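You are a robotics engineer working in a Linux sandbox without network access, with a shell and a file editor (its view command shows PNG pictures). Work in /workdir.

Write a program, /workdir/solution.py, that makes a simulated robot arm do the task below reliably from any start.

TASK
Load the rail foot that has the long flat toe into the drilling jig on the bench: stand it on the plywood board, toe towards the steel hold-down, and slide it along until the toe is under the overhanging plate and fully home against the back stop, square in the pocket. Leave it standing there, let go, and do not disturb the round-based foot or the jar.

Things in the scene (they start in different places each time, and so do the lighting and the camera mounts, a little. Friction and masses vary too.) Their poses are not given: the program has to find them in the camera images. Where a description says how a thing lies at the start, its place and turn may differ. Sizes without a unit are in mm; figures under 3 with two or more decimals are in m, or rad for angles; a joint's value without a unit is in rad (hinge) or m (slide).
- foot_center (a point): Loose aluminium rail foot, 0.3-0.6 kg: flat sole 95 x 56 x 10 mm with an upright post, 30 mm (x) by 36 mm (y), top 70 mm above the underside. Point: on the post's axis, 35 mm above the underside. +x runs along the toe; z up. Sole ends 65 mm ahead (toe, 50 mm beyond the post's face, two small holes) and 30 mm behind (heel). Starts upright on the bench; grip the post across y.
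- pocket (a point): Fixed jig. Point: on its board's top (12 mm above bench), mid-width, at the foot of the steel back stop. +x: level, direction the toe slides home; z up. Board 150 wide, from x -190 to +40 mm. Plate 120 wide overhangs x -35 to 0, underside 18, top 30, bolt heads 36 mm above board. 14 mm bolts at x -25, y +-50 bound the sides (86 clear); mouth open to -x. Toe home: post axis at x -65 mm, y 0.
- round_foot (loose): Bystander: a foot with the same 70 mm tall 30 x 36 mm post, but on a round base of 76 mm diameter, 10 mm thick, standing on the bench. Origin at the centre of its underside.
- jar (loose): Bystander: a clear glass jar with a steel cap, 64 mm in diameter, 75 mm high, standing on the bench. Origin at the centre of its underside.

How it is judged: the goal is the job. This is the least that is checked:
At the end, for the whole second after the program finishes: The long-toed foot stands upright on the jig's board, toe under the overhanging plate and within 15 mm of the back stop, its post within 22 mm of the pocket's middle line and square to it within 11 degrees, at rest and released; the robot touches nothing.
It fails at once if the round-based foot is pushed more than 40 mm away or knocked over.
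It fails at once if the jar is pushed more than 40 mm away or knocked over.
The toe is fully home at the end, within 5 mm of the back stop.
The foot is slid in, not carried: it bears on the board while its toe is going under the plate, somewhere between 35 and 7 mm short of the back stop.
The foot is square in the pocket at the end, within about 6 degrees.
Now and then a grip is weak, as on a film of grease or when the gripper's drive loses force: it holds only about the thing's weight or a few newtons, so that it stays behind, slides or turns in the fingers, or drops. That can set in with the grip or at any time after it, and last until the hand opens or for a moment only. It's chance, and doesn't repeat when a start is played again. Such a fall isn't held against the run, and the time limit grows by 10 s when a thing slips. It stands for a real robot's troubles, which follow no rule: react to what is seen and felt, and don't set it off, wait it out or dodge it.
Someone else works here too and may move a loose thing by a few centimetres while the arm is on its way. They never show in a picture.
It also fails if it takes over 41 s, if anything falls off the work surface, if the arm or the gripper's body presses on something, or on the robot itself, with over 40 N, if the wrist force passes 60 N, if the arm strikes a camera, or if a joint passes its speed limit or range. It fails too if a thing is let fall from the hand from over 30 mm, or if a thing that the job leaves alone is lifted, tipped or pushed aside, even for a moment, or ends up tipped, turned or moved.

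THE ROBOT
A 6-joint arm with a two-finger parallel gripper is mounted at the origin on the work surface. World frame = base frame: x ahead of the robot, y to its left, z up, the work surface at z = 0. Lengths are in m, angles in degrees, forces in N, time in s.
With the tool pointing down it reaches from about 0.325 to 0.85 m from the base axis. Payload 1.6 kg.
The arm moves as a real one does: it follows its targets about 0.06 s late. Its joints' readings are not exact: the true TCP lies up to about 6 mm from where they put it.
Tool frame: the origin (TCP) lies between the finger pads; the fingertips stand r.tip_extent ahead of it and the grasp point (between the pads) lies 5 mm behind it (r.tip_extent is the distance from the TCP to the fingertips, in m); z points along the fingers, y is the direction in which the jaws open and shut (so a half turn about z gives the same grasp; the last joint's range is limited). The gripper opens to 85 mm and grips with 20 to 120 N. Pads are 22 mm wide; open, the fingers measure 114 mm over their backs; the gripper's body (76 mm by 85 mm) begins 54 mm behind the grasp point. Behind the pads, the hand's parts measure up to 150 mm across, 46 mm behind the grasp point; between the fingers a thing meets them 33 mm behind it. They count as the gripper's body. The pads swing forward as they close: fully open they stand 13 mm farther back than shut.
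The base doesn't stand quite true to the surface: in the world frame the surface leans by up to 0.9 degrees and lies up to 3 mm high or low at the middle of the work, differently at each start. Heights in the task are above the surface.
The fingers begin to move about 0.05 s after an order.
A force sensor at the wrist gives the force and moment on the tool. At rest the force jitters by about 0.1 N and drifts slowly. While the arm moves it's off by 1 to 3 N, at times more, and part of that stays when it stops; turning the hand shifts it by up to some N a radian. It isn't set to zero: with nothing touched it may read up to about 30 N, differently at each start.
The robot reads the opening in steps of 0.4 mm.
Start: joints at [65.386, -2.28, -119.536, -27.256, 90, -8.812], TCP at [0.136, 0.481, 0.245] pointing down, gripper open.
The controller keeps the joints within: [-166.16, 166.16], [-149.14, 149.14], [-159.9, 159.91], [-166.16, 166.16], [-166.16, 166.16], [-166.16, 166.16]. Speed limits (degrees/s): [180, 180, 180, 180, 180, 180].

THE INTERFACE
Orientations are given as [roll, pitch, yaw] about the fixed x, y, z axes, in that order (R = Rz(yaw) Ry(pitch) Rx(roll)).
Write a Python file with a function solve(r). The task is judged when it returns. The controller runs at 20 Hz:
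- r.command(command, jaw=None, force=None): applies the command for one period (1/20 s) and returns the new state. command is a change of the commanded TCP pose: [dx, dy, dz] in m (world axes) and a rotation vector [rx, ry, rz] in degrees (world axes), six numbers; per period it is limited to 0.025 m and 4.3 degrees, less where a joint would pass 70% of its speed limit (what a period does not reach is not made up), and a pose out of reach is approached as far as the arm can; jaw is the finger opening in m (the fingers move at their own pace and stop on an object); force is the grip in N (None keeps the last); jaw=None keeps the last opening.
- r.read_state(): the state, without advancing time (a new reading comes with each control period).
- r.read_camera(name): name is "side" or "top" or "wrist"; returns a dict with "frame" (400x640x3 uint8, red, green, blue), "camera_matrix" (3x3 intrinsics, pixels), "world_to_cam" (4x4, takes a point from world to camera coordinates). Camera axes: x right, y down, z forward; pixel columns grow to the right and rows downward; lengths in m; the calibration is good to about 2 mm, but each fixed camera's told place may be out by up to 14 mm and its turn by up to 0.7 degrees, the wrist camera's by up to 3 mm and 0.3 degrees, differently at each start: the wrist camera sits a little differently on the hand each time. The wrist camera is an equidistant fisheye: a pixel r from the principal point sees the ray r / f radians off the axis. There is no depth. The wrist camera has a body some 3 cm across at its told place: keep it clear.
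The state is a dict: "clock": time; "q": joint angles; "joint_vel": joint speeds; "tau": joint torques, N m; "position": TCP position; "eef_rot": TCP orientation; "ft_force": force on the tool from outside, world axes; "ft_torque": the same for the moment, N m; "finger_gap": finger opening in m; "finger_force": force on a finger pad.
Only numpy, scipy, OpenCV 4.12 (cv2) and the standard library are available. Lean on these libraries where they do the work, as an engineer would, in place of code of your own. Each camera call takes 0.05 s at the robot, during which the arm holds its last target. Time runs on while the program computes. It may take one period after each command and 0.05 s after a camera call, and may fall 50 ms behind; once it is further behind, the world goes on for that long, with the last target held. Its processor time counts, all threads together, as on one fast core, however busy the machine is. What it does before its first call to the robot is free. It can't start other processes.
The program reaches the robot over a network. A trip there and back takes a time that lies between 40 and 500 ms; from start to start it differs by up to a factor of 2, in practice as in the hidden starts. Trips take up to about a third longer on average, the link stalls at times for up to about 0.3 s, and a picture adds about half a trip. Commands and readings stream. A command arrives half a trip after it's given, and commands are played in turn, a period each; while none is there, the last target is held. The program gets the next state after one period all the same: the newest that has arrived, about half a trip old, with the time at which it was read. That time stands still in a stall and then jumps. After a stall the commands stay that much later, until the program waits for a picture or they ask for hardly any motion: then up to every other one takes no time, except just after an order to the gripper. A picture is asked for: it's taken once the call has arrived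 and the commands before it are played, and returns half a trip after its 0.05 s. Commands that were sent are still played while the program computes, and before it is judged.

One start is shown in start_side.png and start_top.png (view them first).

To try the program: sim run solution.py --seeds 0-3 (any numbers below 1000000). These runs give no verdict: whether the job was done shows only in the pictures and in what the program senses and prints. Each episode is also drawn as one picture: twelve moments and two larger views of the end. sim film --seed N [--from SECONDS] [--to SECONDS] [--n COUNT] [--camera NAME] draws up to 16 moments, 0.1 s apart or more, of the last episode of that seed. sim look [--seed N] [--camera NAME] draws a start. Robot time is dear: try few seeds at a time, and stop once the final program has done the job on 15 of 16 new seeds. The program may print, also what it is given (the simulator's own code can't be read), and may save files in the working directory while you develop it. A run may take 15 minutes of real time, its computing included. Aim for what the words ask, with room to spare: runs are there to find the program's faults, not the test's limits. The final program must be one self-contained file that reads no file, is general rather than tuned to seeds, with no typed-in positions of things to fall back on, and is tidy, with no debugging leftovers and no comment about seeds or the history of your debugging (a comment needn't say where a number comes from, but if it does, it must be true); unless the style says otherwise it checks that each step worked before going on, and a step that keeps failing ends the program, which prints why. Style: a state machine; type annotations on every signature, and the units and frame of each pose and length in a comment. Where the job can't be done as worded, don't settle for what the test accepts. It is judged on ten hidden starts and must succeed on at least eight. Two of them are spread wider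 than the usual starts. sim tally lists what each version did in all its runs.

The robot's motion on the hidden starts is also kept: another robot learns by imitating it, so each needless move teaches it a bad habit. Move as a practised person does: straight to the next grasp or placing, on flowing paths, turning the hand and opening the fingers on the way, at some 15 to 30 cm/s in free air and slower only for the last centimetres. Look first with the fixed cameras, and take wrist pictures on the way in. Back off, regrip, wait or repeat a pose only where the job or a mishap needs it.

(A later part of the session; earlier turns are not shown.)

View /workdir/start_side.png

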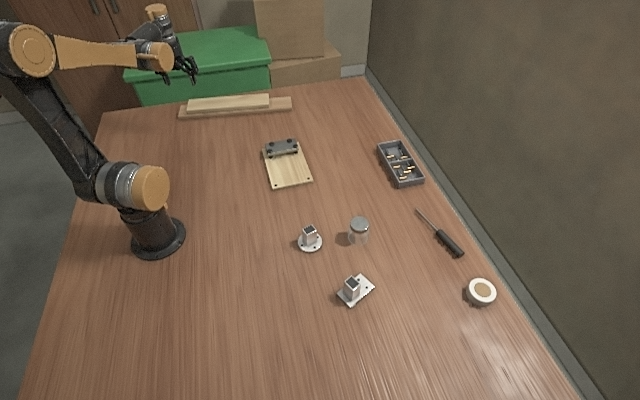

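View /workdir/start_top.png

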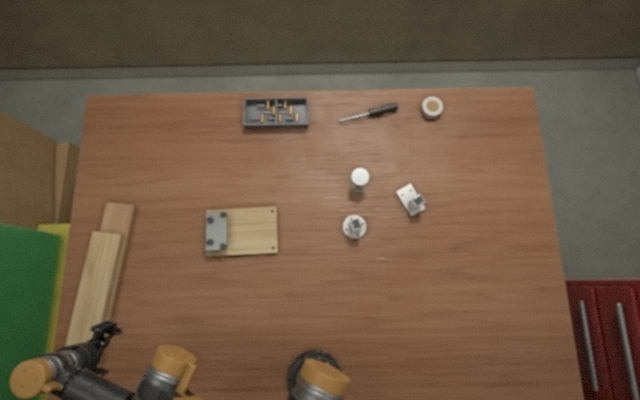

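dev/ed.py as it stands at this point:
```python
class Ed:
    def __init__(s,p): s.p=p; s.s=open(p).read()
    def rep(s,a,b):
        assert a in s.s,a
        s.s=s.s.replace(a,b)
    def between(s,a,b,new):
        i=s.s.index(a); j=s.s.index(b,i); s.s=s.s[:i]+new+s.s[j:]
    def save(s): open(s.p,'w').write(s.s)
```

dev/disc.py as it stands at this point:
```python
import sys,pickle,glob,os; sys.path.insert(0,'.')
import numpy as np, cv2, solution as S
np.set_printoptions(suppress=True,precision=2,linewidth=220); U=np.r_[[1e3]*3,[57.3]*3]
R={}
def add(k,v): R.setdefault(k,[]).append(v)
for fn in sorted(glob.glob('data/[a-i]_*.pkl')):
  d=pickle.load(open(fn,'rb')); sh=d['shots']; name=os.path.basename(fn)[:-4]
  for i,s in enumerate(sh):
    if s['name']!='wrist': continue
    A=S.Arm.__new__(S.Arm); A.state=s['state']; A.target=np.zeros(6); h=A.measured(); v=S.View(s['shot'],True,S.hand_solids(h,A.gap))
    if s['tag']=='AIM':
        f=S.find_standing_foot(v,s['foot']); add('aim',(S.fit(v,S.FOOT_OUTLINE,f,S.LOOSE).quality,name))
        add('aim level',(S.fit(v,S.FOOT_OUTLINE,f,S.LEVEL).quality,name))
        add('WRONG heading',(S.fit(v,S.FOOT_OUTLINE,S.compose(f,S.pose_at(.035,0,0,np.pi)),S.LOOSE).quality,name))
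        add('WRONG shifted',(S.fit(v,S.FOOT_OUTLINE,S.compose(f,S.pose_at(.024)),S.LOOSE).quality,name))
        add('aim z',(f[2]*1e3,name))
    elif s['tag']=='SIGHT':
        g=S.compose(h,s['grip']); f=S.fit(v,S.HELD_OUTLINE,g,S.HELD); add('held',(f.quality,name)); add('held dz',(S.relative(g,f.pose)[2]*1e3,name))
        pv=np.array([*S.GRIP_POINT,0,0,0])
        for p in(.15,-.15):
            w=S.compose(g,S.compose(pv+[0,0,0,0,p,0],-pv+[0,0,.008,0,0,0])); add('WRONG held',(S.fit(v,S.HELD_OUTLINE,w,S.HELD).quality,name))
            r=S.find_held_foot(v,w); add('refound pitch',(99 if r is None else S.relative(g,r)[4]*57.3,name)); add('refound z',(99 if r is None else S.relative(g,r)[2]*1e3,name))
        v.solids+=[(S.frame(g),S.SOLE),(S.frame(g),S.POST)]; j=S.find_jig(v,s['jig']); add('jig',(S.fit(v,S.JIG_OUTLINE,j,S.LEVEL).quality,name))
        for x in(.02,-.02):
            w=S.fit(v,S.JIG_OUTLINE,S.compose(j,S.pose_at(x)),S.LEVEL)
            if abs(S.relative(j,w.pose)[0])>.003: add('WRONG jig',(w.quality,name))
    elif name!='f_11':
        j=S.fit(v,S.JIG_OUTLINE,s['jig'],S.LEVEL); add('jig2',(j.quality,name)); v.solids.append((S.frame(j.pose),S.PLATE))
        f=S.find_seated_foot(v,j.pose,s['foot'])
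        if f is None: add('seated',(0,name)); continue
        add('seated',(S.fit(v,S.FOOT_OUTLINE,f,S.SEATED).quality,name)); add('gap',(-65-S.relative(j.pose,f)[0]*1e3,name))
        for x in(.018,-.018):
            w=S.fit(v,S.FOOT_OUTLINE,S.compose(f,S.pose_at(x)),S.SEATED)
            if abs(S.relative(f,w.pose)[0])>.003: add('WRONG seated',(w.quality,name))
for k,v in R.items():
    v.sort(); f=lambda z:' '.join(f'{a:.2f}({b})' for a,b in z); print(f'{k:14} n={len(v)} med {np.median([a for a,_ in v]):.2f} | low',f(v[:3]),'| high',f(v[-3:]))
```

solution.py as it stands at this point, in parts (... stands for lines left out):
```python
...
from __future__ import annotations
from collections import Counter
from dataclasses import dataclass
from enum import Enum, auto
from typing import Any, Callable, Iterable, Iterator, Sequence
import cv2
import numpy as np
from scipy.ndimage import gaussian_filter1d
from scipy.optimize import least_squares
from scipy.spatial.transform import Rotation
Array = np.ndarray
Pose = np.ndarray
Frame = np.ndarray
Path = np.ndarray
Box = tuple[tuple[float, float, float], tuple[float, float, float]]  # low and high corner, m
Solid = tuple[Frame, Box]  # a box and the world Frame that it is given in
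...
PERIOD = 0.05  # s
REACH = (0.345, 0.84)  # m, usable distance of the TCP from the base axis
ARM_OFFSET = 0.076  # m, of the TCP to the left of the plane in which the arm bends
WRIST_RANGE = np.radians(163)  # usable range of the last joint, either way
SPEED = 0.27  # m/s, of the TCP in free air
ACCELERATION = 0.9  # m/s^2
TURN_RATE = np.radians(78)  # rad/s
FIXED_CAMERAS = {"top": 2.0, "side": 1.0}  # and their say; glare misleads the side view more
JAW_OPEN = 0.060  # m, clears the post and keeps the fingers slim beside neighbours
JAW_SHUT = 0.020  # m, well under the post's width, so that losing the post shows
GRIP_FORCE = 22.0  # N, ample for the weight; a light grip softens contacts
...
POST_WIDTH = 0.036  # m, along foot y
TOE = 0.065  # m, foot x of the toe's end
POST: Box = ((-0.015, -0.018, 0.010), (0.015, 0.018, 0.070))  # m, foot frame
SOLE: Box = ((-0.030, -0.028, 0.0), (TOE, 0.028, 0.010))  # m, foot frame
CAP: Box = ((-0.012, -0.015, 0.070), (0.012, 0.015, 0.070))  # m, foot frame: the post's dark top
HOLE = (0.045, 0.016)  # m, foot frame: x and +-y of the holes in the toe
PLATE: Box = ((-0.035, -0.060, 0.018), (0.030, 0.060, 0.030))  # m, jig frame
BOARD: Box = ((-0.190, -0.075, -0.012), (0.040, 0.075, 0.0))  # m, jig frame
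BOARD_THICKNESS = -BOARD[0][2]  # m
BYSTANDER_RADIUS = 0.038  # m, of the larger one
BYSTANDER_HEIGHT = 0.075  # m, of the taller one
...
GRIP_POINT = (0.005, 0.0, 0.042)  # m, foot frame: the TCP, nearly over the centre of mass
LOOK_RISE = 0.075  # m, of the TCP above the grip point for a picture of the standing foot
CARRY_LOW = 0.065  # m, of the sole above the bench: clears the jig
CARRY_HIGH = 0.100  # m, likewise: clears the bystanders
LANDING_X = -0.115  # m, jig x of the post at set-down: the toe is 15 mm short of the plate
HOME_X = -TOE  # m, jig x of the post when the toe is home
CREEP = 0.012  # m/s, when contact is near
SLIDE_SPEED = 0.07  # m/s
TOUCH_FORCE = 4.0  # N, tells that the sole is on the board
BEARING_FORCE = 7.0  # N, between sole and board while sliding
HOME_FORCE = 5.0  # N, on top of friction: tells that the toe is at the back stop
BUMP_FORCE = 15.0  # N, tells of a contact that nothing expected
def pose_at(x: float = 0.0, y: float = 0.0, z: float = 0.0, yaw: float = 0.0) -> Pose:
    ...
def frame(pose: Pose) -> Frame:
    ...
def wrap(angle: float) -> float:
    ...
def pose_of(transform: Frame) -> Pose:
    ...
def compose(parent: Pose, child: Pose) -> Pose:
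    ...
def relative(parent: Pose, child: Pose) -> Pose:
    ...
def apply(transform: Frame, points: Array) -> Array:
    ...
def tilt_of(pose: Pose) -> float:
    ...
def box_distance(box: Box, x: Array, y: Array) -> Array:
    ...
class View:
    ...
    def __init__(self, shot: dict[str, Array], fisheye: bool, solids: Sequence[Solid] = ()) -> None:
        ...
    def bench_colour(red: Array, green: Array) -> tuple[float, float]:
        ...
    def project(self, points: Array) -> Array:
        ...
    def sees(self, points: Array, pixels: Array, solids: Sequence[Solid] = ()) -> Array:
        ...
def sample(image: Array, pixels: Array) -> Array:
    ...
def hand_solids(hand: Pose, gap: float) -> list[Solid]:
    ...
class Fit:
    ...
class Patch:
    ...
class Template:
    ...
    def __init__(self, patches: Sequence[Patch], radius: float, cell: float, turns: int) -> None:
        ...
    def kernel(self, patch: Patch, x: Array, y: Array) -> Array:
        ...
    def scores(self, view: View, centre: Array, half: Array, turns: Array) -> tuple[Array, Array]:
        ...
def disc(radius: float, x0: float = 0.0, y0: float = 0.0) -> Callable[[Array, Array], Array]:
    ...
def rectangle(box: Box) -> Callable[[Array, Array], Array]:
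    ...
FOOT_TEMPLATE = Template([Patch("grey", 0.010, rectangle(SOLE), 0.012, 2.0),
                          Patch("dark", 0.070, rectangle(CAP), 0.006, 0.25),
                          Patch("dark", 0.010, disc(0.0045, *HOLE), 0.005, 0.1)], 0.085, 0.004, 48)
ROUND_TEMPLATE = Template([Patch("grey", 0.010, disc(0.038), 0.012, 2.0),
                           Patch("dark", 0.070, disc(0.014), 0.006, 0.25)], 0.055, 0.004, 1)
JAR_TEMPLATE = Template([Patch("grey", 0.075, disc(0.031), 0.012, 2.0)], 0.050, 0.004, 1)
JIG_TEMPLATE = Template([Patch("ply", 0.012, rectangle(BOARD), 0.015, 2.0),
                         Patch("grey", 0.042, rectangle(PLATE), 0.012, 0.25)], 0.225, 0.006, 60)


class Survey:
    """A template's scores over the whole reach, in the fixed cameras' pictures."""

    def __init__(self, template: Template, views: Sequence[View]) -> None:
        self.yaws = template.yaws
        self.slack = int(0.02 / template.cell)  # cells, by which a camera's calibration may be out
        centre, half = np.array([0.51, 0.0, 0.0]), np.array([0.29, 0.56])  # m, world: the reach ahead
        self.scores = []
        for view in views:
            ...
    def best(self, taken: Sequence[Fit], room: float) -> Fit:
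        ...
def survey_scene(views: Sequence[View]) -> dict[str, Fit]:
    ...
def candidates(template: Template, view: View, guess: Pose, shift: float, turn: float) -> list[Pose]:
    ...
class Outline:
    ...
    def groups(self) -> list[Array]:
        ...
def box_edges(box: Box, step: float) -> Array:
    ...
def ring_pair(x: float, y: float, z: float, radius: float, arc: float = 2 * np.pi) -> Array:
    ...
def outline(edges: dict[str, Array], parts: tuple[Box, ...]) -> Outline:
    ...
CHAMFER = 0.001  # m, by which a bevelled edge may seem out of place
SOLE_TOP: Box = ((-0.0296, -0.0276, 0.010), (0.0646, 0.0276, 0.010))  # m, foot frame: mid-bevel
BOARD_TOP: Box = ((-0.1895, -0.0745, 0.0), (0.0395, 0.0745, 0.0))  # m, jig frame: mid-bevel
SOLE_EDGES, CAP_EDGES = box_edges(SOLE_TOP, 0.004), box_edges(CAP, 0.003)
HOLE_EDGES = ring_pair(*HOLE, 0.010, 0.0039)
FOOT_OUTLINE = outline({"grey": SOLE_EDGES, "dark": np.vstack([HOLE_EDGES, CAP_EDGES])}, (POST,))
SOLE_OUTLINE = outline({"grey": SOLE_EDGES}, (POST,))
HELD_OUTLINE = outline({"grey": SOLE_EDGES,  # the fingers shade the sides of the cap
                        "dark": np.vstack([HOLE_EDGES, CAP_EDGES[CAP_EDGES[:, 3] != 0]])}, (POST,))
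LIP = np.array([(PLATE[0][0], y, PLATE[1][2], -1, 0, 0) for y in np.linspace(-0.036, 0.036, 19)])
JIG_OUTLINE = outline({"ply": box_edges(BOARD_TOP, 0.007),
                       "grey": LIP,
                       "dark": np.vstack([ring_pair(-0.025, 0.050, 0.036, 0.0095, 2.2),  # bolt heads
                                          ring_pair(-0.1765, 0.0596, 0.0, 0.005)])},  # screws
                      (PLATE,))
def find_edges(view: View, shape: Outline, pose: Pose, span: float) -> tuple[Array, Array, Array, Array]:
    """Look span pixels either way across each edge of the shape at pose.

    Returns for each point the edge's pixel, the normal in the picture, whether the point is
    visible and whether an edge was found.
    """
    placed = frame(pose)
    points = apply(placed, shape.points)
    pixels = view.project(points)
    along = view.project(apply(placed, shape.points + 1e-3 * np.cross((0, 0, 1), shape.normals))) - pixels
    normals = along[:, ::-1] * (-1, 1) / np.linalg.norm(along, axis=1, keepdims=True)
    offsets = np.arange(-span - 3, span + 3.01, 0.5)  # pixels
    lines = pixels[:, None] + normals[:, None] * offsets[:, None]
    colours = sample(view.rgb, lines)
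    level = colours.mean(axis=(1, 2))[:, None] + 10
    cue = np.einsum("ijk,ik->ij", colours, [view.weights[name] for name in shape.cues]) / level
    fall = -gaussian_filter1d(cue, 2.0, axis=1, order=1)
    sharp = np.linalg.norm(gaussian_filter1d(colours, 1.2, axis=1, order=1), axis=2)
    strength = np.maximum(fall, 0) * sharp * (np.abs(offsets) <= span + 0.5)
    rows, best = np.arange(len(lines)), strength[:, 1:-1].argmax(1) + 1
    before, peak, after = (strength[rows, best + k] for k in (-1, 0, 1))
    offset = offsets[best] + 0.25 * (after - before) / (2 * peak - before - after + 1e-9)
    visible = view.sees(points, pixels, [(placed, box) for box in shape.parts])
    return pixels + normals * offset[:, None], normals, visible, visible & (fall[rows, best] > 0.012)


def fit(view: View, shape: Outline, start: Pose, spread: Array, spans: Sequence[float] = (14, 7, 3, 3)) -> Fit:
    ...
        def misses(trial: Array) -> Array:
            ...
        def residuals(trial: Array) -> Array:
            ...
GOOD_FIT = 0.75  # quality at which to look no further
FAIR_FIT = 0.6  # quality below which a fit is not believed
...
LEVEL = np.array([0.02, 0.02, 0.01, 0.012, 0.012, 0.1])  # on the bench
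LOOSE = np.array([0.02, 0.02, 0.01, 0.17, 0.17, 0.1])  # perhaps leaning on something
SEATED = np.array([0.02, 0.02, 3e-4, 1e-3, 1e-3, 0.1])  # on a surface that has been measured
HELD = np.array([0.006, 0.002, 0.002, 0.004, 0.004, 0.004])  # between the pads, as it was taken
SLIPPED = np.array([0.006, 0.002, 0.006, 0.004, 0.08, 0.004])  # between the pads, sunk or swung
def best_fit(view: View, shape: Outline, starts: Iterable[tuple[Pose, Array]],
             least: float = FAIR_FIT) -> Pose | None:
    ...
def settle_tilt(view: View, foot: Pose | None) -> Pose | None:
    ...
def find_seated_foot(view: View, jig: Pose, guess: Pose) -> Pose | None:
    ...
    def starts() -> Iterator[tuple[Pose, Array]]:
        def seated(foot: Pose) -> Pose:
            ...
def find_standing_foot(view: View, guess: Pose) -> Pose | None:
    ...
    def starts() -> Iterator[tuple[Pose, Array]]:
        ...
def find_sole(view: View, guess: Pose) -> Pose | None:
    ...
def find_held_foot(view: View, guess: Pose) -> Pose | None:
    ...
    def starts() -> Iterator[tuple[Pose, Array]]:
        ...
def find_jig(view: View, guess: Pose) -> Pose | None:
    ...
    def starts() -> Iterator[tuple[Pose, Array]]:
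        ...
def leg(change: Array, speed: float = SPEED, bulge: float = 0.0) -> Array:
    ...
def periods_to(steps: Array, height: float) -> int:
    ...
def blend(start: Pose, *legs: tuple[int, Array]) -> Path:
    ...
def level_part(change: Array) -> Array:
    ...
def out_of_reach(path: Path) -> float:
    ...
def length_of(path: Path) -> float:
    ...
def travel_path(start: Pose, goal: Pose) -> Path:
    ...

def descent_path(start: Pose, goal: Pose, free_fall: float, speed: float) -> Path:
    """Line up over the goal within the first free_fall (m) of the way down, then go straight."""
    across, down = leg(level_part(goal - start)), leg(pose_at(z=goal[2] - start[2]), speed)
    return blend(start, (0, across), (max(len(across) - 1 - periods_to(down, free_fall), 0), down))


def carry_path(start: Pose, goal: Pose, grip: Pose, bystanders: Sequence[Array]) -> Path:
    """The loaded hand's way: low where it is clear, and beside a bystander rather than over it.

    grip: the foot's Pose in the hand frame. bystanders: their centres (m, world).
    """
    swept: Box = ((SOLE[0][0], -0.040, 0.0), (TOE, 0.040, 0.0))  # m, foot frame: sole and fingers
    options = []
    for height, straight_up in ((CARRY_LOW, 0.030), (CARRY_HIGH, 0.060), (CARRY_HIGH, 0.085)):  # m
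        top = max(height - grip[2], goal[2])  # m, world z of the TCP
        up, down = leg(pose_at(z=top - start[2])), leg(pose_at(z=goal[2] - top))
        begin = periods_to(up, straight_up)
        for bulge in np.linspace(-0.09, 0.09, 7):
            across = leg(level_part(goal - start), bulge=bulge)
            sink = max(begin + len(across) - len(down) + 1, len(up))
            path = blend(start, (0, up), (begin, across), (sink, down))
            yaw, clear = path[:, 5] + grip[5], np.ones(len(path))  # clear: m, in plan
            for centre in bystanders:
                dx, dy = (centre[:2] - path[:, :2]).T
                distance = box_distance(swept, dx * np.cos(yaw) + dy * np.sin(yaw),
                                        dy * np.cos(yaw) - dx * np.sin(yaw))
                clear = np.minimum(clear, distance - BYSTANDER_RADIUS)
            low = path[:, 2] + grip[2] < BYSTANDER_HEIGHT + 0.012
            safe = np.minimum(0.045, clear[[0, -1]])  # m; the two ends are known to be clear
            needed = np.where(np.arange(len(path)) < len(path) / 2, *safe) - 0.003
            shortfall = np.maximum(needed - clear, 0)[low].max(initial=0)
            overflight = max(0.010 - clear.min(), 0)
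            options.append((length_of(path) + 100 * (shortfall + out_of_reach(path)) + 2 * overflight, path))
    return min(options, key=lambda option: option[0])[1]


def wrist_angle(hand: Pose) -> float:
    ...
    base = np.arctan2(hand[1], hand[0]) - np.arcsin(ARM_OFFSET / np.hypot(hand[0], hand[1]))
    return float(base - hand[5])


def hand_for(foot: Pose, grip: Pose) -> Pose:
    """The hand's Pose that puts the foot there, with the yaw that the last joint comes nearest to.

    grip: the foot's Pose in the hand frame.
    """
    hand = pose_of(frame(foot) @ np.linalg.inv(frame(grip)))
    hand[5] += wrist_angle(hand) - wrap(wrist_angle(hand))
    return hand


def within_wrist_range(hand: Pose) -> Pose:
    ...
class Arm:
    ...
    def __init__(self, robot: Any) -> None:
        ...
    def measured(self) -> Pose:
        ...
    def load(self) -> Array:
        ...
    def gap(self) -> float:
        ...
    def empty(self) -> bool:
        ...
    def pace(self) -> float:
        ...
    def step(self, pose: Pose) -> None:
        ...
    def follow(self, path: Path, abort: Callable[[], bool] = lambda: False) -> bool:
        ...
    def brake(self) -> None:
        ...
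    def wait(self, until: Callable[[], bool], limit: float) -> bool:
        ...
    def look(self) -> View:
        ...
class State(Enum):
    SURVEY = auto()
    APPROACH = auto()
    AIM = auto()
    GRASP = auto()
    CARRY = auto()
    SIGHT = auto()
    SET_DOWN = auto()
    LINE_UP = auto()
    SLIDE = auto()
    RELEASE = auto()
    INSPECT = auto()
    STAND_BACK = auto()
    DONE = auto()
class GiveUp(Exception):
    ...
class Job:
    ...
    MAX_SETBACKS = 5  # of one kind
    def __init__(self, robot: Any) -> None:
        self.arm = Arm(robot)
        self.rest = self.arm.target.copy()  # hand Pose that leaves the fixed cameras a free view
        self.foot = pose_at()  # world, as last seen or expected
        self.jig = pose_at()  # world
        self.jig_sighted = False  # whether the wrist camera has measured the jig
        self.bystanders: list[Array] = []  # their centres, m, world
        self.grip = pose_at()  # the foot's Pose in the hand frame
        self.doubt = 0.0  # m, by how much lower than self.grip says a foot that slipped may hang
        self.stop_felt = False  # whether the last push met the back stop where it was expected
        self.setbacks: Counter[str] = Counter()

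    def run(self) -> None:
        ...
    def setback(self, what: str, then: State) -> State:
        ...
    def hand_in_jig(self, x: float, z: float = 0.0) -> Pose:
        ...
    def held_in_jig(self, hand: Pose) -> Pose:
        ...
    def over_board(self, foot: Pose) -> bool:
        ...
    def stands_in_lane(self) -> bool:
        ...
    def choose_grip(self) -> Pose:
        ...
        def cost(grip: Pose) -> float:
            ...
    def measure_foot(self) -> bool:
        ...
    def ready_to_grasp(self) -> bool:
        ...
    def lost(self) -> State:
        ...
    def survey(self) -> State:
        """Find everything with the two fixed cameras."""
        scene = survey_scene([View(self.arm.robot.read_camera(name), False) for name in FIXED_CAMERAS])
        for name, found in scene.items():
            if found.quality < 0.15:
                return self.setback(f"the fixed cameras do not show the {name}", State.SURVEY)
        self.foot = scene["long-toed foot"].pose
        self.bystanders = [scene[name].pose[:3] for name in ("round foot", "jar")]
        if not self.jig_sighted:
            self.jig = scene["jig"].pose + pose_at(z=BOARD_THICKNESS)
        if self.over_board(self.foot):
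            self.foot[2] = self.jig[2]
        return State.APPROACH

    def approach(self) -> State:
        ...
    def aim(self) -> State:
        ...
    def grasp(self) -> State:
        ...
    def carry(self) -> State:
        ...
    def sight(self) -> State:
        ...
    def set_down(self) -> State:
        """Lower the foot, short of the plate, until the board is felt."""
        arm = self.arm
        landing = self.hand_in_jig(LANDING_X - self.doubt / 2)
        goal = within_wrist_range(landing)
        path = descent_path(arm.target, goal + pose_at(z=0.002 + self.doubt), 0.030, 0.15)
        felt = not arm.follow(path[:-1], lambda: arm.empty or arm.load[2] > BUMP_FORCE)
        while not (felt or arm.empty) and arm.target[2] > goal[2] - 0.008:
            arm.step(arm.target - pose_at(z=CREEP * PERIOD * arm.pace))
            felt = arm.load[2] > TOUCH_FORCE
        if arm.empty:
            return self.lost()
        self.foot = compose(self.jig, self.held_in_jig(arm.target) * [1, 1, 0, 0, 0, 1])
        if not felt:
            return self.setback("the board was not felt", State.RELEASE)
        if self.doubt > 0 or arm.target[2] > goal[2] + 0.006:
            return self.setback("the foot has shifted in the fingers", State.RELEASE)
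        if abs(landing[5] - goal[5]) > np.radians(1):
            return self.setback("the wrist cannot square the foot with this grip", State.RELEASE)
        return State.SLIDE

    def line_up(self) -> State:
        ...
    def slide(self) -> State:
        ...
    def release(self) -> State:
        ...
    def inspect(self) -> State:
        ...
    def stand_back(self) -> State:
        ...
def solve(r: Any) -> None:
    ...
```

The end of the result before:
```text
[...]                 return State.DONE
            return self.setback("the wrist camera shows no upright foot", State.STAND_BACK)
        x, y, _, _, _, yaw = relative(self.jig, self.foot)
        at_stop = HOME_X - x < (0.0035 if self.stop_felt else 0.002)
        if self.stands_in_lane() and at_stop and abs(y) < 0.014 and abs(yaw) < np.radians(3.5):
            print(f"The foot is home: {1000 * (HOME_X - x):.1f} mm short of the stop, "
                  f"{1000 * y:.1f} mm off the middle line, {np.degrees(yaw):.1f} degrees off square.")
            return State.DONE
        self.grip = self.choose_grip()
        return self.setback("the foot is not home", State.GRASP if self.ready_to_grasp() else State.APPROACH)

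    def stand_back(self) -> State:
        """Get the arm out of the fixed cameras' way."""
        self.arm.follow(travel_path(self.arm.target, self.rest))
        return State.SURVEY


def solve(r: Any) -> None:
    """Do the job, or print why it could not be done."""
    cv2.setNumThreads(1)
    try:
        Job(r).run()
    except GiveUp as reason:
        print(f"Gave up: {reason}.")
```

```bash
cd /workdir; python3 - <<'EOF'
import sys; sys.path.insert(0,'dev')
from ed import Ed
e=Ed('solution.py')
e.rep('''    strength = np.maximum(fall, 0) * sharp * (np.abs(offsets) <= span + 0.5)
''','''    glow = gaussian_filter1d(colours.mean(2), 3.0, axis=1) + 10  # so that a glint does not win
    strength = np.maximum(fall, 0) * sharp / glow * (np.abs(offsets) <= span + 0.5)
''')
e.rep('''def carry_path(start: Pose, goal: Pose, grip: Pose, bystanders: Sequence[Array]) -> Path:''','''def carry_path(start: Pose, goal: Pose, grip: Pose, bystanders: Sequence[Fit]) -> Path:''')
e.rep('''    grip: the foot's Pose in the hand frame. bystanders: their centres (m, world).
''','''    grip: the foot's Pose in the hand frame.
''')
e.rep('''    options = []
    for height, straight_up in ((CARRY_LOW, 0.030), (CARRY_HIGH, 0.060), (CARRY_HIGH, 0.085)):  # m
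''','''    lifts = [(CARRY_HIGH, 0.060), (CARRY_HIGH, 0.085)]  # m: the sole's height, the rise before turning off
    if all(bystander.quality > SURELY_SEEN for bystander in bystanders):
        lifts.append((CARRY_LOW, 0.030))
    options = []
    for height, straight_up in lifts:
''')
e.rep('''            for centre in bystanders:
                dx, dy = (centre[:2] - path[:, :2]).T''','''            for bystander in bystanders:
                dx, dy = (bystander.pose[:2] - path[:, :2]).T  # m, world axes''')
e.rep("self.bystanders: list[Array] = []  # their centres, m, world","self.bystanders: list[Fit] = []")
e.between("        for name, found in scene.items():","        self.foot = scene",'''        for name in ("jig", "long-toed foot"):
            if scene[name].quality < BARELY_SEEN:
                return self.setback(f"the fixed cameras do not show the {name}", State.SURVEY)
''')
e.rep('[scene[name].pose[:3] for name in ("round foot", "jar")]','[scene["round foot"], scene["jar"]]')
e.rep('''

class Survey:''','''BARELY_SEEN = 0.15  # survey score below which a thing counts as not found
SURELY_SEEN = 0.3  # survey score above which its place can be relied on


class Survey:''')
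e.rep("if abs(landing[5] - goal[5]) > np.radians(1):","if abs(landing[5] - goal[5]) > np.radians(2):")
e.save()
EOF
python3 dev/disc.py; python3 - <<'EOF'
import sys,pickle,glob,time; sys.path.insert(0,'.')
import numpy as np, cv2, solution as S
cv2.setNumThreads(1); o=[]
for fn in sorted(glob.glob('data/[a-i]_*.pkl')):
    sh=pickle.load(open(fn,'rb'))['shots']; t=time.time(); views=[S.View(s['shot'],False) for s in sh[:2]]; sc=S.survey_scene(views); t=time.time()-t
    sv=S.Survey(S.JAR_TEMPLATE,views); o.append((round(sc['jar'].quality,2),round(sv.best(list(sc.values()),.08).quality,2)))
print(o,t)
EOF
sed -n 300,640p solution.py
```

```text
aim            n=23 med 1.00 | low 0.91(i_9) 0.93(a_7) 0.94(d_21) | high 1.00(i_10) 1.00(i_8) 1.00(i_9)
aim level      n=23 med 1.00 | low 0.91(i_9) 0.94(d_21) 0.95(a_7) | high 1.00(i_10) 1.00(i_8) 1.00(i_9)
WRONG heading  n=23 med 0.30 | low 0.24(d_21) 0.24(c_6) 0.25(d_24) | high 0.46(d_20) 0.50(i_10) 0.52(i_9)
WRONG shifted  n=23 med 0.30 | low 0.17(i_9) 0.21(a_7) 0.22(c_4) | high 0.45(d_20) 0.45(f_11) 0.48(f_11)
aim z          n=23 med -4.63 | low -8.73(f_11) -8.60(f_11) -8.57(f_11) | high -0.78(c_6) 0.51(i_9) 1.94(d_23)
held           n=18 med 0.99 | low 0.75(d_24) 0.85(i_9) 0.89(b_1) | high 1.00(d_23) 1.00(f_11) 1.00(i_10)
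held dz        n=18 med 0.03 | low -2.90(i_9) -2.35(c_6) -1.25(b_2) | high 1.51(d_22) 2.08(c_5) 2.86(d_25)
WRONG held     n=36 med 0.30 | low 0.00(b_1) 0.00(c_0) 0.00(d_23) | high 0.43(d_24) 0.47(c_0) 0.66(b_2)
refound pitch  n=36 med -0.60 | low -2.29(b_3) -2.28(d_24) -2.05(i_9) | high 3.77(d_23) 3.77(d_23) 8.49(b_2)
refound z      n=36 med -0.66 | low -4.01(i_9) -3.47(c_6) -2.64(c_6) | high 2.72(d_21) 2.82(d_21) 5.09(b_2)
jig            n=18 med 0.98 | low 0.89(c_6) 0.91(d_25) 0.94(b_3) | high 1.00(d_23) 1.00(f_11) 1.00(i_8)
WRONG jig      n=35 med 0.30 | low 0.25(f_11) 0.25(c_0) 0.26(b_1) | high 0.41(a_7) 0.42(d_24) 0.43(b_3)
jig2           n=18 med 0.95 | low 0.85(i_10) 0.85(c_5) 0.88(c_0) | high 0.98(d_21) 0.99(b_2) 0.99(b_1)
seated         n=18 med 0.95 | low 0.82(b_2) 0.84(i_9) 0.85(b_1) | high 0.99(i_8) 1.00(c_5) 1.00(c_6)
gap            n=18 med 0.66 | low -0.41(d_21) -0.08(c_0) 0.04(d_23) | high 1.30(i_10) 1.79(b_1) 18.05(i_10)
WRONG seated   n=36 med 0.19 | low 0.00(b_1) 0.00(d_23) 0.00(i_10) | high 0.28(i_8) 0.29(d_25) 0.31(c_4)
[(0.44, 0.16), (0.43, 0.18), (0.52, 0.17), (0.43, 0.18), (0.44, 0.22), (0.39, 0.2), (0.44, 0.35), (0.4, 0.18), (0.44, 0.18), (0.43, 0.17), (0.43, 0.27), (0.36, 0.3), (0.49, 0.15), (0.43, 0.16), (0.4, 0.2), (0.42, 0.28), (0.46, 0.16), (0.45, 0.16)] 0.4504356384277344
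        radius = np.linalg.norm(self.places, axis=-1)
        free = (radius > REACH[0] - 0.04) & (radius < REACH[1] - 0.04)
        for other in taken:
            free &= np.linalg.norm(self.places - other.pose[:2], axis=-1) > room
        turn, row, column = np.unravel_index((self.agreed * free).argmax(), self.agreed.shape)
        near = tuple(slice(max(k - self.slack, 0), k + self.slack + 1) for k in (row, column))
        peaks = np.array([max(scores[turn][near].max(), 1e-6) for scores in self.scores])
        spots = [self.places[near].reshape(-1, 2)[scores[turn][near].argmax()] for scores in self.scores]
        x, y = np.average(spots, axis=0, weights=peaks ** 2)
        return Fit(pose_at(x, y, 0.0, wrap(self.yaws[turn])), float(peaks.mean()))


def survey_scene(views: Sequence[View]) -> dict[str, Fit]:
    """Every thing's place on the bench. The two feet look alike, so they are told apart jointly."""
    jig = Survey(JIG_TEMPLATE, views).best([], 0.0)
    long_feet, round_feet = Survey(FOOT_TEMPLATE, views), Survey(ROUND_TEMPLATE, views)
    first_long, first_round = long_feet.best([jig], 0.06), round_feet.best([jig], 0.08)
    foot, round_foot = max((first_long, round_feet.best([jig, first_long], 0.08)),
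                           (long_feet.best([jig, first_round], 0.06), first_round),
                           key=lambda pair: pair[0].quality + pair[1].quality)
    jar = Survey(JAR_TEMPLATE, views).best([jig, foot, round_foot], 0.08)
    return {"jig": jig, "long-toed foot": foot, "round foot": round_foot, "jar": jar}


def candidates(template: Template, view: View, guess: Pose, shift: float, turn: float) -> list[Pose]:
    """The two best distinct level Poses within shift (m) and turn (rad) of a guess on the bench."""
    turns = np.flatnonzero(np.abs(wrap(template.yaws - guess[5])) <= turn)
    scores, places = template.scores(view, guess[:3], np.array([shift, shift]), turns)
    found = []
    for _ in range(2):
        k, row, column = np.unravel_index(scores.argmax(), scores.shape)
        yaw = template.yaws[turns[k]]
        found.append(pose_at(*places[row, column], guess[2], yaw))
        alike = np.abs(wrap(template.yaws[turns] - yaw)) < np.radians(40)
        scores[alike[:, None, None] & (np.linalg.norm(places - places[row, column], axis=-1) < 0.015)] = -1
    return found


# ---------------------------------------------------------------------------------- fine fit

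@dataclass(frozen=True)
class Outline:
    """Points on the edges of a thing, and the parts of it that can hide them."""
    points: Array  # (n, 3) m, the thing's frame
    normals: Array  # (n, 3) level, pointing out of the face in which the cue is high
    cues: Array  # (n,) the cue of each point
    parts: tuple[Box, ...]

    def groups(self) -> list[Array]:
        """Masks of the points that face along x and along y, low and on top: a fit needs each kind."""
        along, high = np.abs(self.normals[:, 0]) > 0.7, self.points[:, 2] > 0.05
        return [facing & level for facing in (along, ~along) for level in (high, ~high)]


def box_edges(box: Box, step: float) -> Array:
    """Rows of point (m) and outward normal, step (m) apart, round the top of a box."""
    (x0, y0, _), (x1, y1, z) = box
    xs, ys = (np.linspace(a, b, int((b - a) / step) + 2)[1:-1] for a, b in ((x0, x1), (y0, y1)))
    return np.array([(x, y, z, 0, n, 0) for x in xs for y, n in ((y0, -1), (y1, 1))]
                    + [(x, y, z, n, 0, 0) for y in ys for x, n in ((x0, -1), (x1, 1))])


def ring_pair(x: float, y: float, z: float, radius: float, arc: float = 2 * np.pi) -> Array:
    """Rows of point (m) and outward normal on two level circles at (x, +-y, z), over an arc about +x."""
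    angles = (np.arange(8) - 3.5) * arc / 8
    return np.array([(x + radius * c, side + radius * s, z, c, s, 0)
                     for side in (-y, y) for c, s in zip(np.cos(angles), np.sin(angles))])


def outline(edges: dict[str, Array], parts: tuple[Box, ...]) -> Outline:
    """An Outline from the edge rows of each cue."""
    rows = np.vstack(list(edges.values()))
    return Outline(rows[:, :3], rows[:, 3:], np.repeat(list(edges), [len(e) for e in edges.values()]), parts)


CHAMFER = 0.001  # m, by which a bevelled edge may seem out of place
SOLE_TOP: Box = ((-0.0296, -0.0276, 0.010), (0.0646, 0.0276, 0.010))  # m, foot frame: mid-bevel
BOARD_TOP: Box = ((-0.1895, -0.0745, 0.0), (0.0395, 0.0745, 0.0))  # m, jig frame: mid-bevel
SOLE_EDGES, CAP_EDGES = box_edges(SOLE_TOP, 0.004), box_edges(CAP, 0.003)
HOLE_EDGES = ring_pair(*HOLE, 0.010, 0.0039)
FOOT_OUTLINE = outline({"grey": SOLE_EDGES, "dark": np.vstack([HOLE_EDGES, CAP_EDGES])}, (POST,))
SOLE_OUTLINE = outline({"grey": SOLE_EDGES}, (POST,))
HELD_OUTLINE = outline({"grey": SOLE_EDGES,  # the fingers shade the sides of the cap
                        "dark": np.vstack([HOLE_EDGES, CAP_EDGES[CAP_EDGES[:, 3] != 0]])}, (POST,))
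LIP = np.array([(PLATE[0][0], y, PLATE[1][2], -1, 0, 0) for y in np.linspace(-0.036, 0.036, 19)])
JIG_OUTLINE = outline({"ply": box_edges(BOARD_TOP, 0.007),
                       "grey": LIP,
                       "dark": np.vstack([ring_pair(-0.025, 0.050, 0.036, 0.0095, 2.2),  # bolt heads
                                          ring_pair(-0.1765, 0.0596, 0.0, 0.005)])},  # screws
                      (PLATE,))


def find_edges(view: View, shape: Outline, pose: Pose, span: float) -> tuple[Array, Array, Array, Array]:
    """Look span pixels either way across each edge of the shape at pose.

    Returns for each point the edge's pixel, the normal in the picture, whether the point is
    visible and whether an edge was found.
    """
    placed = frame(pose)
    points = apply(placed, shape.points)
    pixels = view.project(points)
    along = view.project(apply(placed, shape.points + 1e-3 * np.cross((0, 0, 1), shape.normals))) - pixels
    normals = along[:, ::-1] * (-1, 1) / np.linalg.norm(along, axis=1, keepdims=True)
    offsets = np.arange(-span - 3, span + 3.01, 0.5)  # pixels
    lines = pixels[:, None] + normals[:, None] * offsets[:, None]
    colours = sample(view.rgb, lines)
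    level = colours.mean(axis=(1, 2))[:, None] + 10
    cue = np.einsum("ijk,ik->ij", colours, [view.weights[name] for name in shape.cues]) / level
    fall = -gaussian_filter1d(cue, 2.0, axis=1, order=1)
    sharp = np.linalg.norm(gaussian_filter1d(colours, 1.2, axis=1, order=1), axis=2)
    glow = gaussian_filter1d(colours.mean(2), 3.0, axis=1) + 10  # so that a glint does not win
    strength = np.maximum(fall, 0) * sharp / glow * (np.abs(offsets) <= span + 0.5)
    rows, best = np.arange(len(lines)), strength[:, 1:-1].argmax(1) + 1
    before, peak, after = (strength[rows, best + k] for k in (-1, 0, 1))
    offset = offsets[best] + 0.25 * (after - before) / (2 * peak - before - after + 1e-9)
    visible = view.sees(points, pixels, [(placed, box) for box in shape.parts])
    return pixels + normals * offset[:, None], normals, visible, visible & (fall[rows, best] > 0.012)


def fit(view: View, shape: Outline, start: Pose, spread: Array, spans: Sequence[float] = (14, 7, 3, 3)) -> Fit:
    """Lay the shape's edges on the picture's.

    spread (m, rad; the thing's frame) says how far from start each part of the Pose may well be.
    """
    origin, change = frame(start), np.zeros(6)  # change: in units of the spread
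    for span in spans:
        targets, normals, visible, found = find_edges(view, shape, compose(start, change * spread), span)
        if found.sum() < 20:
            return Fit(start, 0.0)
        scale = max(span / 5, 0.7)  # pixels, beyond which a point counts as an outlier

        def misses(trial: Array) -> Array:
            pixels = view.project(apply(origin @ frame(trial * spread), shape.points))
            return ((pixels - targets) * normals).sum(1)

        def residuals(trial: Array) -> Array:
            miss = misses(trial)[found] / scale
            return np.r_[np.sign(miss) * np.sqrt(np.log1p(miss ** 2)), 2 * trial]

        change = least_squares(residuals, change, ftol=1e-2, max_nfev=8).x
    pose = compose(start, change * spread)
    ranges = np.linalg.norm(apply(frame(pose), shape.points) - view.eye, axis=1)  # m
    hit = found & (np.abs(misses(change)) < np.maximum(CHAMFER * view.intrinsics[0, 0] / ranges, 1.5))
    groups = [visible & group for group in shape.groups()]
    worst = min(hit[group].mean() for group in groups if group.sum() >= 8)
    return Fit(pose, float(hit[visible].mean() + worst) / 2)


GOOD_FIT = 0.75  # quality at which to look no further
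FAIR_FIT = 0.6  # quality below which a fit is not believed
# Spreads (m, rad; the thing's frame).
LEVEL = np.array([0.02, 0.02, 0.01, 0.012, 0.012, 0.1])  # on the bench
LOOSE = np.array([0.02, 0.02, 0.01, 0.17, 0.17, 0.1])  # perhaps leaning on something
SEATED = np.array([0.02, 0.02, 3e-4, 1e-3, 1e-3, 0.1])  # on a surface that has been measured
HELD = np.array([0.006, 0.002, 0.002, 0.004, 0.004, 0.004])  # between the pads, as it was taken
SLIPPED = np.array([0.006, 0.002, 0.006, 0.004, 0.08, 0.004])  # between the pads, sunk or swung


def best_fit(view: View, shape: Outline, starts: Iterable[tuple[Pose, Array]],
             least: float = FAIR_FIT) -> Pose | None:
    """The first good fit from pairs of start and spread, else the best of at least this quality."""
    best = Fit(pose_at(), 0.0)
    for start, spread in starts:
        best = max(best, fit(view, shape, start, spread), key=lambda f: f.quality)
        if best.quality >= GOOD_FIT:
            break
    return best.pose if best.quality >= least else None


def settle_tilt(view: View, foot: Pose | None) -> Pose | None:
    """A fitted foot with its tilt measured, or made level if that is within the noise."""
    if foot is None:
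        return None
    leaning = fit(view, FOOT_OUTLINE, foot, LOOSE, (4, 3)).pose
    if tilt_of(leaning) > np.radians(3):
        return leaning
    return pose_at(*leaning[:3], leaning[5])


def find_seated_foot(view: View, jig: Pose, guess: Pose) -> Pose | None:
    """The foot near a guess, if it stands flat on the board; its toe may be hidden by the plate."""
    def starts() -> Iterator[tuple[Pose, Array]]:
        def seated(foot: Pose) -> Pose:
            return compose(jig, relative(jig, foot) * [1, 1, 0, 0, 0, 1])

        yield seated(guess), SEATED
        for spot in candidates(FOOT_TEMPLATE, view, seated(guess), 0.06, np.radians(45)):
            yield seated(spot), SEATED

    return best_fit(view, FOOT_OUTLINE, starts(), GOOD_FIT)


def find_standing_foot(view: View, guess: Pose) -> Pose | None:
    """The foot near a guess, in a wrist picture; after a fall it may lean on the board's edge."""
    def starts() -> Iterator[tuple[Pose, Array]]:
        yield candidates(FOOT_TEMPLATE, view, guess, 0.06, np.radians(25))[0], LEVEL
        yield guess, LOOSE
        spots = candidates(FOOT_TEMPLATE, view, guess, 0.11, np.pi)
        for spot in spots:
            yield spot, LOOSE
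        for roll, pitch in ((0, 0.15), (0, -0.15), (0.22, 0), (-0.22, 0)):  # rad, foot frame
            for spot in spots:
                yield compose(spot, np.array([0, 0, 0.005, roll, pitch, 0])), LOOSE

    return settle_tilt(view, best_fit(view, FOOT_OUTLINE, starts()))


def find_sole(view: View, guess: Pose) -> Pose | None:
    """The foot near a guess by its sole alone, for when glare hides the post's top."""
    spots = candidates(FOOT_TEMPLATE, view, guess, 0.06, np.radians(25))
    return best_fit(view, SOLE_OUTLINE, [(spot, LEVEL) for spot in spots], GOOD_FIT)


def find_held_foot(view: View, guess: Pose) -> Pose | None:
    """The foot in the hand, where it may have sunk and swung about the line between the pads."""
    def starts() -> Iterator[tuple[Pose, Array]]:
        pivot = np.array([*GRIP_POINT, 0, 0, 0])  # m, foot frame
        for sunk in (0.0, 0.012, 0.024):  # m
            for pitch in (0.0, 0.15, -0.15, 0.3):  # rad
                swung = compose(pivot + [0, 0, 0, 0, pitch, 0], -pivot - [0, 0, sunk, 0, 0, 0])
                yield compose(guess, swung), SLIPPED

    as_taken = fit(view, HELD_OUTLINE, guess, HELD)
    return as_taken.pose if as_taken.quality >= FAIR_FIT else best_fit(view, HELD_OUTLINE, starts())


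def find_jig(view: View, guess: Pose) -> Pose | None:
    """The jig near a guess, in a wrist picture."""
    def starts() -> Iterator[tuple[Pose, Array]]:
        thickness = pose_at(z=BOARD_THICKNESS)
        spot = candidates(JIG_TEMPLATE, view, guess - thickness, 0.04, np.radians(10))[0] + thickness
        along = relative(spot, guess)[0]  # m; a partial view says little about the jig's x
        for shift in (0.0, 0.012, -0.012, 0.024, -0.024, 0.036, -0.036):  # m, jig x
            yield compose(spot, pose_at(x=along + shift)), LEVEL
        yield guess, LEVEL

    return best_fit(view, JIG_OUTLINE, starts())


# ---------------------------------------------------------------------------------- paths

def leg(change: Array, speed: float = SPEED, bulge: float = 0.0) -> Array:
    """Steps (n, 6), one per period, that ease through a change of Pose.

    speed: m/s at most. bulge: m, by which the middle of the way is bent to the left.
    """
    level = np.linalg.norm(change[:2])
    length = np.hypot(np.linalg.norm(change[:3]), 4 * bulge * 0.75)
    angle = np.linalg.norm(change[3:])
    ramp = min(max(np.sqrt(length / ACCELERATION), np.sqrt(angle / 5), PERIOD), 0.35)  # s
    count = int(np.ceil((max(length / speed, angle / TURN_RATE, ramp) + ramp) / PERIOD))
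    t = (np.arange(count) + 0.5) * PERIOD
    pace = np.sin(np.pi / 2 * np.minimum(np.minimum(t, t[::-1]) / ramp, 1)) ** 2
    done = np.r_[0, np.cumsum(pace) / pace.sum()][:, None]
    left = pose_at(-change[1], change[0]) / max(level, 1e-6)
    return np.diff(done * change + 4 * bulge * done * (1 - done) * left, axis=0)


def periods_to(steps: Array, height: float) -> int:
    """How many of the steps it takes to rise or sink by height (m)."""
    return int(np.searchsorted(np.abs(np.cumsum(steps[:, 2])), height))


def blend(start: Pose, *legs: tuple[int, Array]) -> Path:
    """The Path of overlapping legs, each given with the period in which it begins."""
    steps = np.zeros((max(begin + len(part) for begin, part in legs), 6))
    for begin, part in legs:
        steps[begin:begin + len(part)] += part
    return start + np.cumsum(steps, axis=0)


def level_part(change: Array) -> Array:
    """A change of Pose without its change of height."""
    return change * [1, 1, 0, 1, 1, 1]


def out_of_reach(path: Path) -> float:
    """How much farther (m) the Path strays out of reach than its ends do."""
    radius = np.linalg.norm(path[:, :2], axis=1)
    excess = np.maximum(np.maximum(REACH[0] - radius, radius - REACH[1]), 0)
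    return float(excess.max() - excess[[0, -1]].max())


def length_of(path: Path) -> float:
    """The way (m) that the TCP goes."""
    return float(np.linalg.norm(np.diff(path[:, :3], axis=0), axis=1).sum())


def travel_path(start: Pose, goal: Pose) -> Path:
    """The empty hand's way: up early or down late, and bent round the base where need be."""
    change = goal - start
    vertical = leg(pose_at(z=change[2]), SPEED / 2.5)
    paths = []
    for bulge in np.linspace(-0.16, 0.16, 17):
        across = leg(level_part(change), bulge=bulge)
        begin = 0 if change[2] > 0 else max(len(across) - len(vertical) + 2, 0)
        paths.append(blend(start, (0, across), (begin, vertical)))
    return min(paths, key=lambda path: length_of(path) + 100 * out_of_reach(path))


def descent_path(start: Pose, goal: Pose, free_fall: float, speed: float) -> Path:
    """Line up over the goal within the first free_fall (m) of the way down, then go straight."""
    across, down = leg(level_part(goal - start)), leg(pose_at(z=goal[2] - start[2]), speed)
    return blend(start, (0, across), (max(len(across) - 1 - periods_to(down, free_fall), 0), down))


def carry_path(start: Pose, goal: Pose, grip: Pose, bystanders: Sequence[Fit]) -> Path:
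    """The loaded hand's way: low where it is clear, and beside a bystander rather than over it.

    grip: the foot's Pose in the hand frame.
    """
    swept: Box = ((SOLE[0][0], -0.040, 0.0), (TOE, 0.040, 0.0))  # m, foot frame: sole and fingers
    lifts = [(CARRY_HIGH, 0.060), (CARRY_HIGH, 0.085)]  # m: the sole's height, the rise before turning off
    if all(bystander.quality > SURELY_SEEN for bystander in bystanders):
        lifts.append((CARRY_LOW, 0.030))
    options = []
    for height, straight_up in lifts:
        top = max(height - grip[2], goal[2])  # m, world z of the TCP
        up, down = leg(pose_at(z=top - start[2])), leg(pose_at(z=goal[2] - top))
        begin = periods_to(up, straight_up)
        for bulge in np.linspace(-0.09, 0.09, 7):
            across = leg(level_part(goal - start), bulge=bulge)
            sink = max(begin + len(across) - len(down) + 1, len(up))
            path = blend(start, (0, up), (begin, across), (sink, down))
            yaw, clear = path[:, 5] + grip[5], np.ones(len(path))  # clear: m, in plan
            for bystander in bystanders:
                dx, dy = (bystander.pose[:2] - path[:, :2]).T  # m, world axes
                distance = box_distance(swept, dx * np.cos(yaw) + dy * np.sin(yaw),
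                                        dy * np.cos(yaw) - dx * np.sin(yaw))
                clear = np.minimum(clear, distance - BYSTANDER_RADIUS)
            low = path[:, 2] + grip[2] < BYSTANDER_HEIGHT + 0.012
            safe = np.minimum(0.045, clear[[0, -1]])  # m; the two ends are known to be clear
            needed = np.where(np.arange(len(path)) < len(path) / 2, *safe) - 0.003
            shortfall = np.maximum(needed - clear, 0)[low].max(initial=0)
            overflight = max(0.010 - clear.min(), 0)
            options.append((length_of(path) + 100 * (shortfall + out_of_reach(path)) + 2 * overflight, path))
    return min(options, key=lambda option: option[0])[1]


def wrist_angle(hand: Pose) -> float:
    """The last joint's angle (rad) for a hand that points down; it follows the unwrapped yaw."""
```

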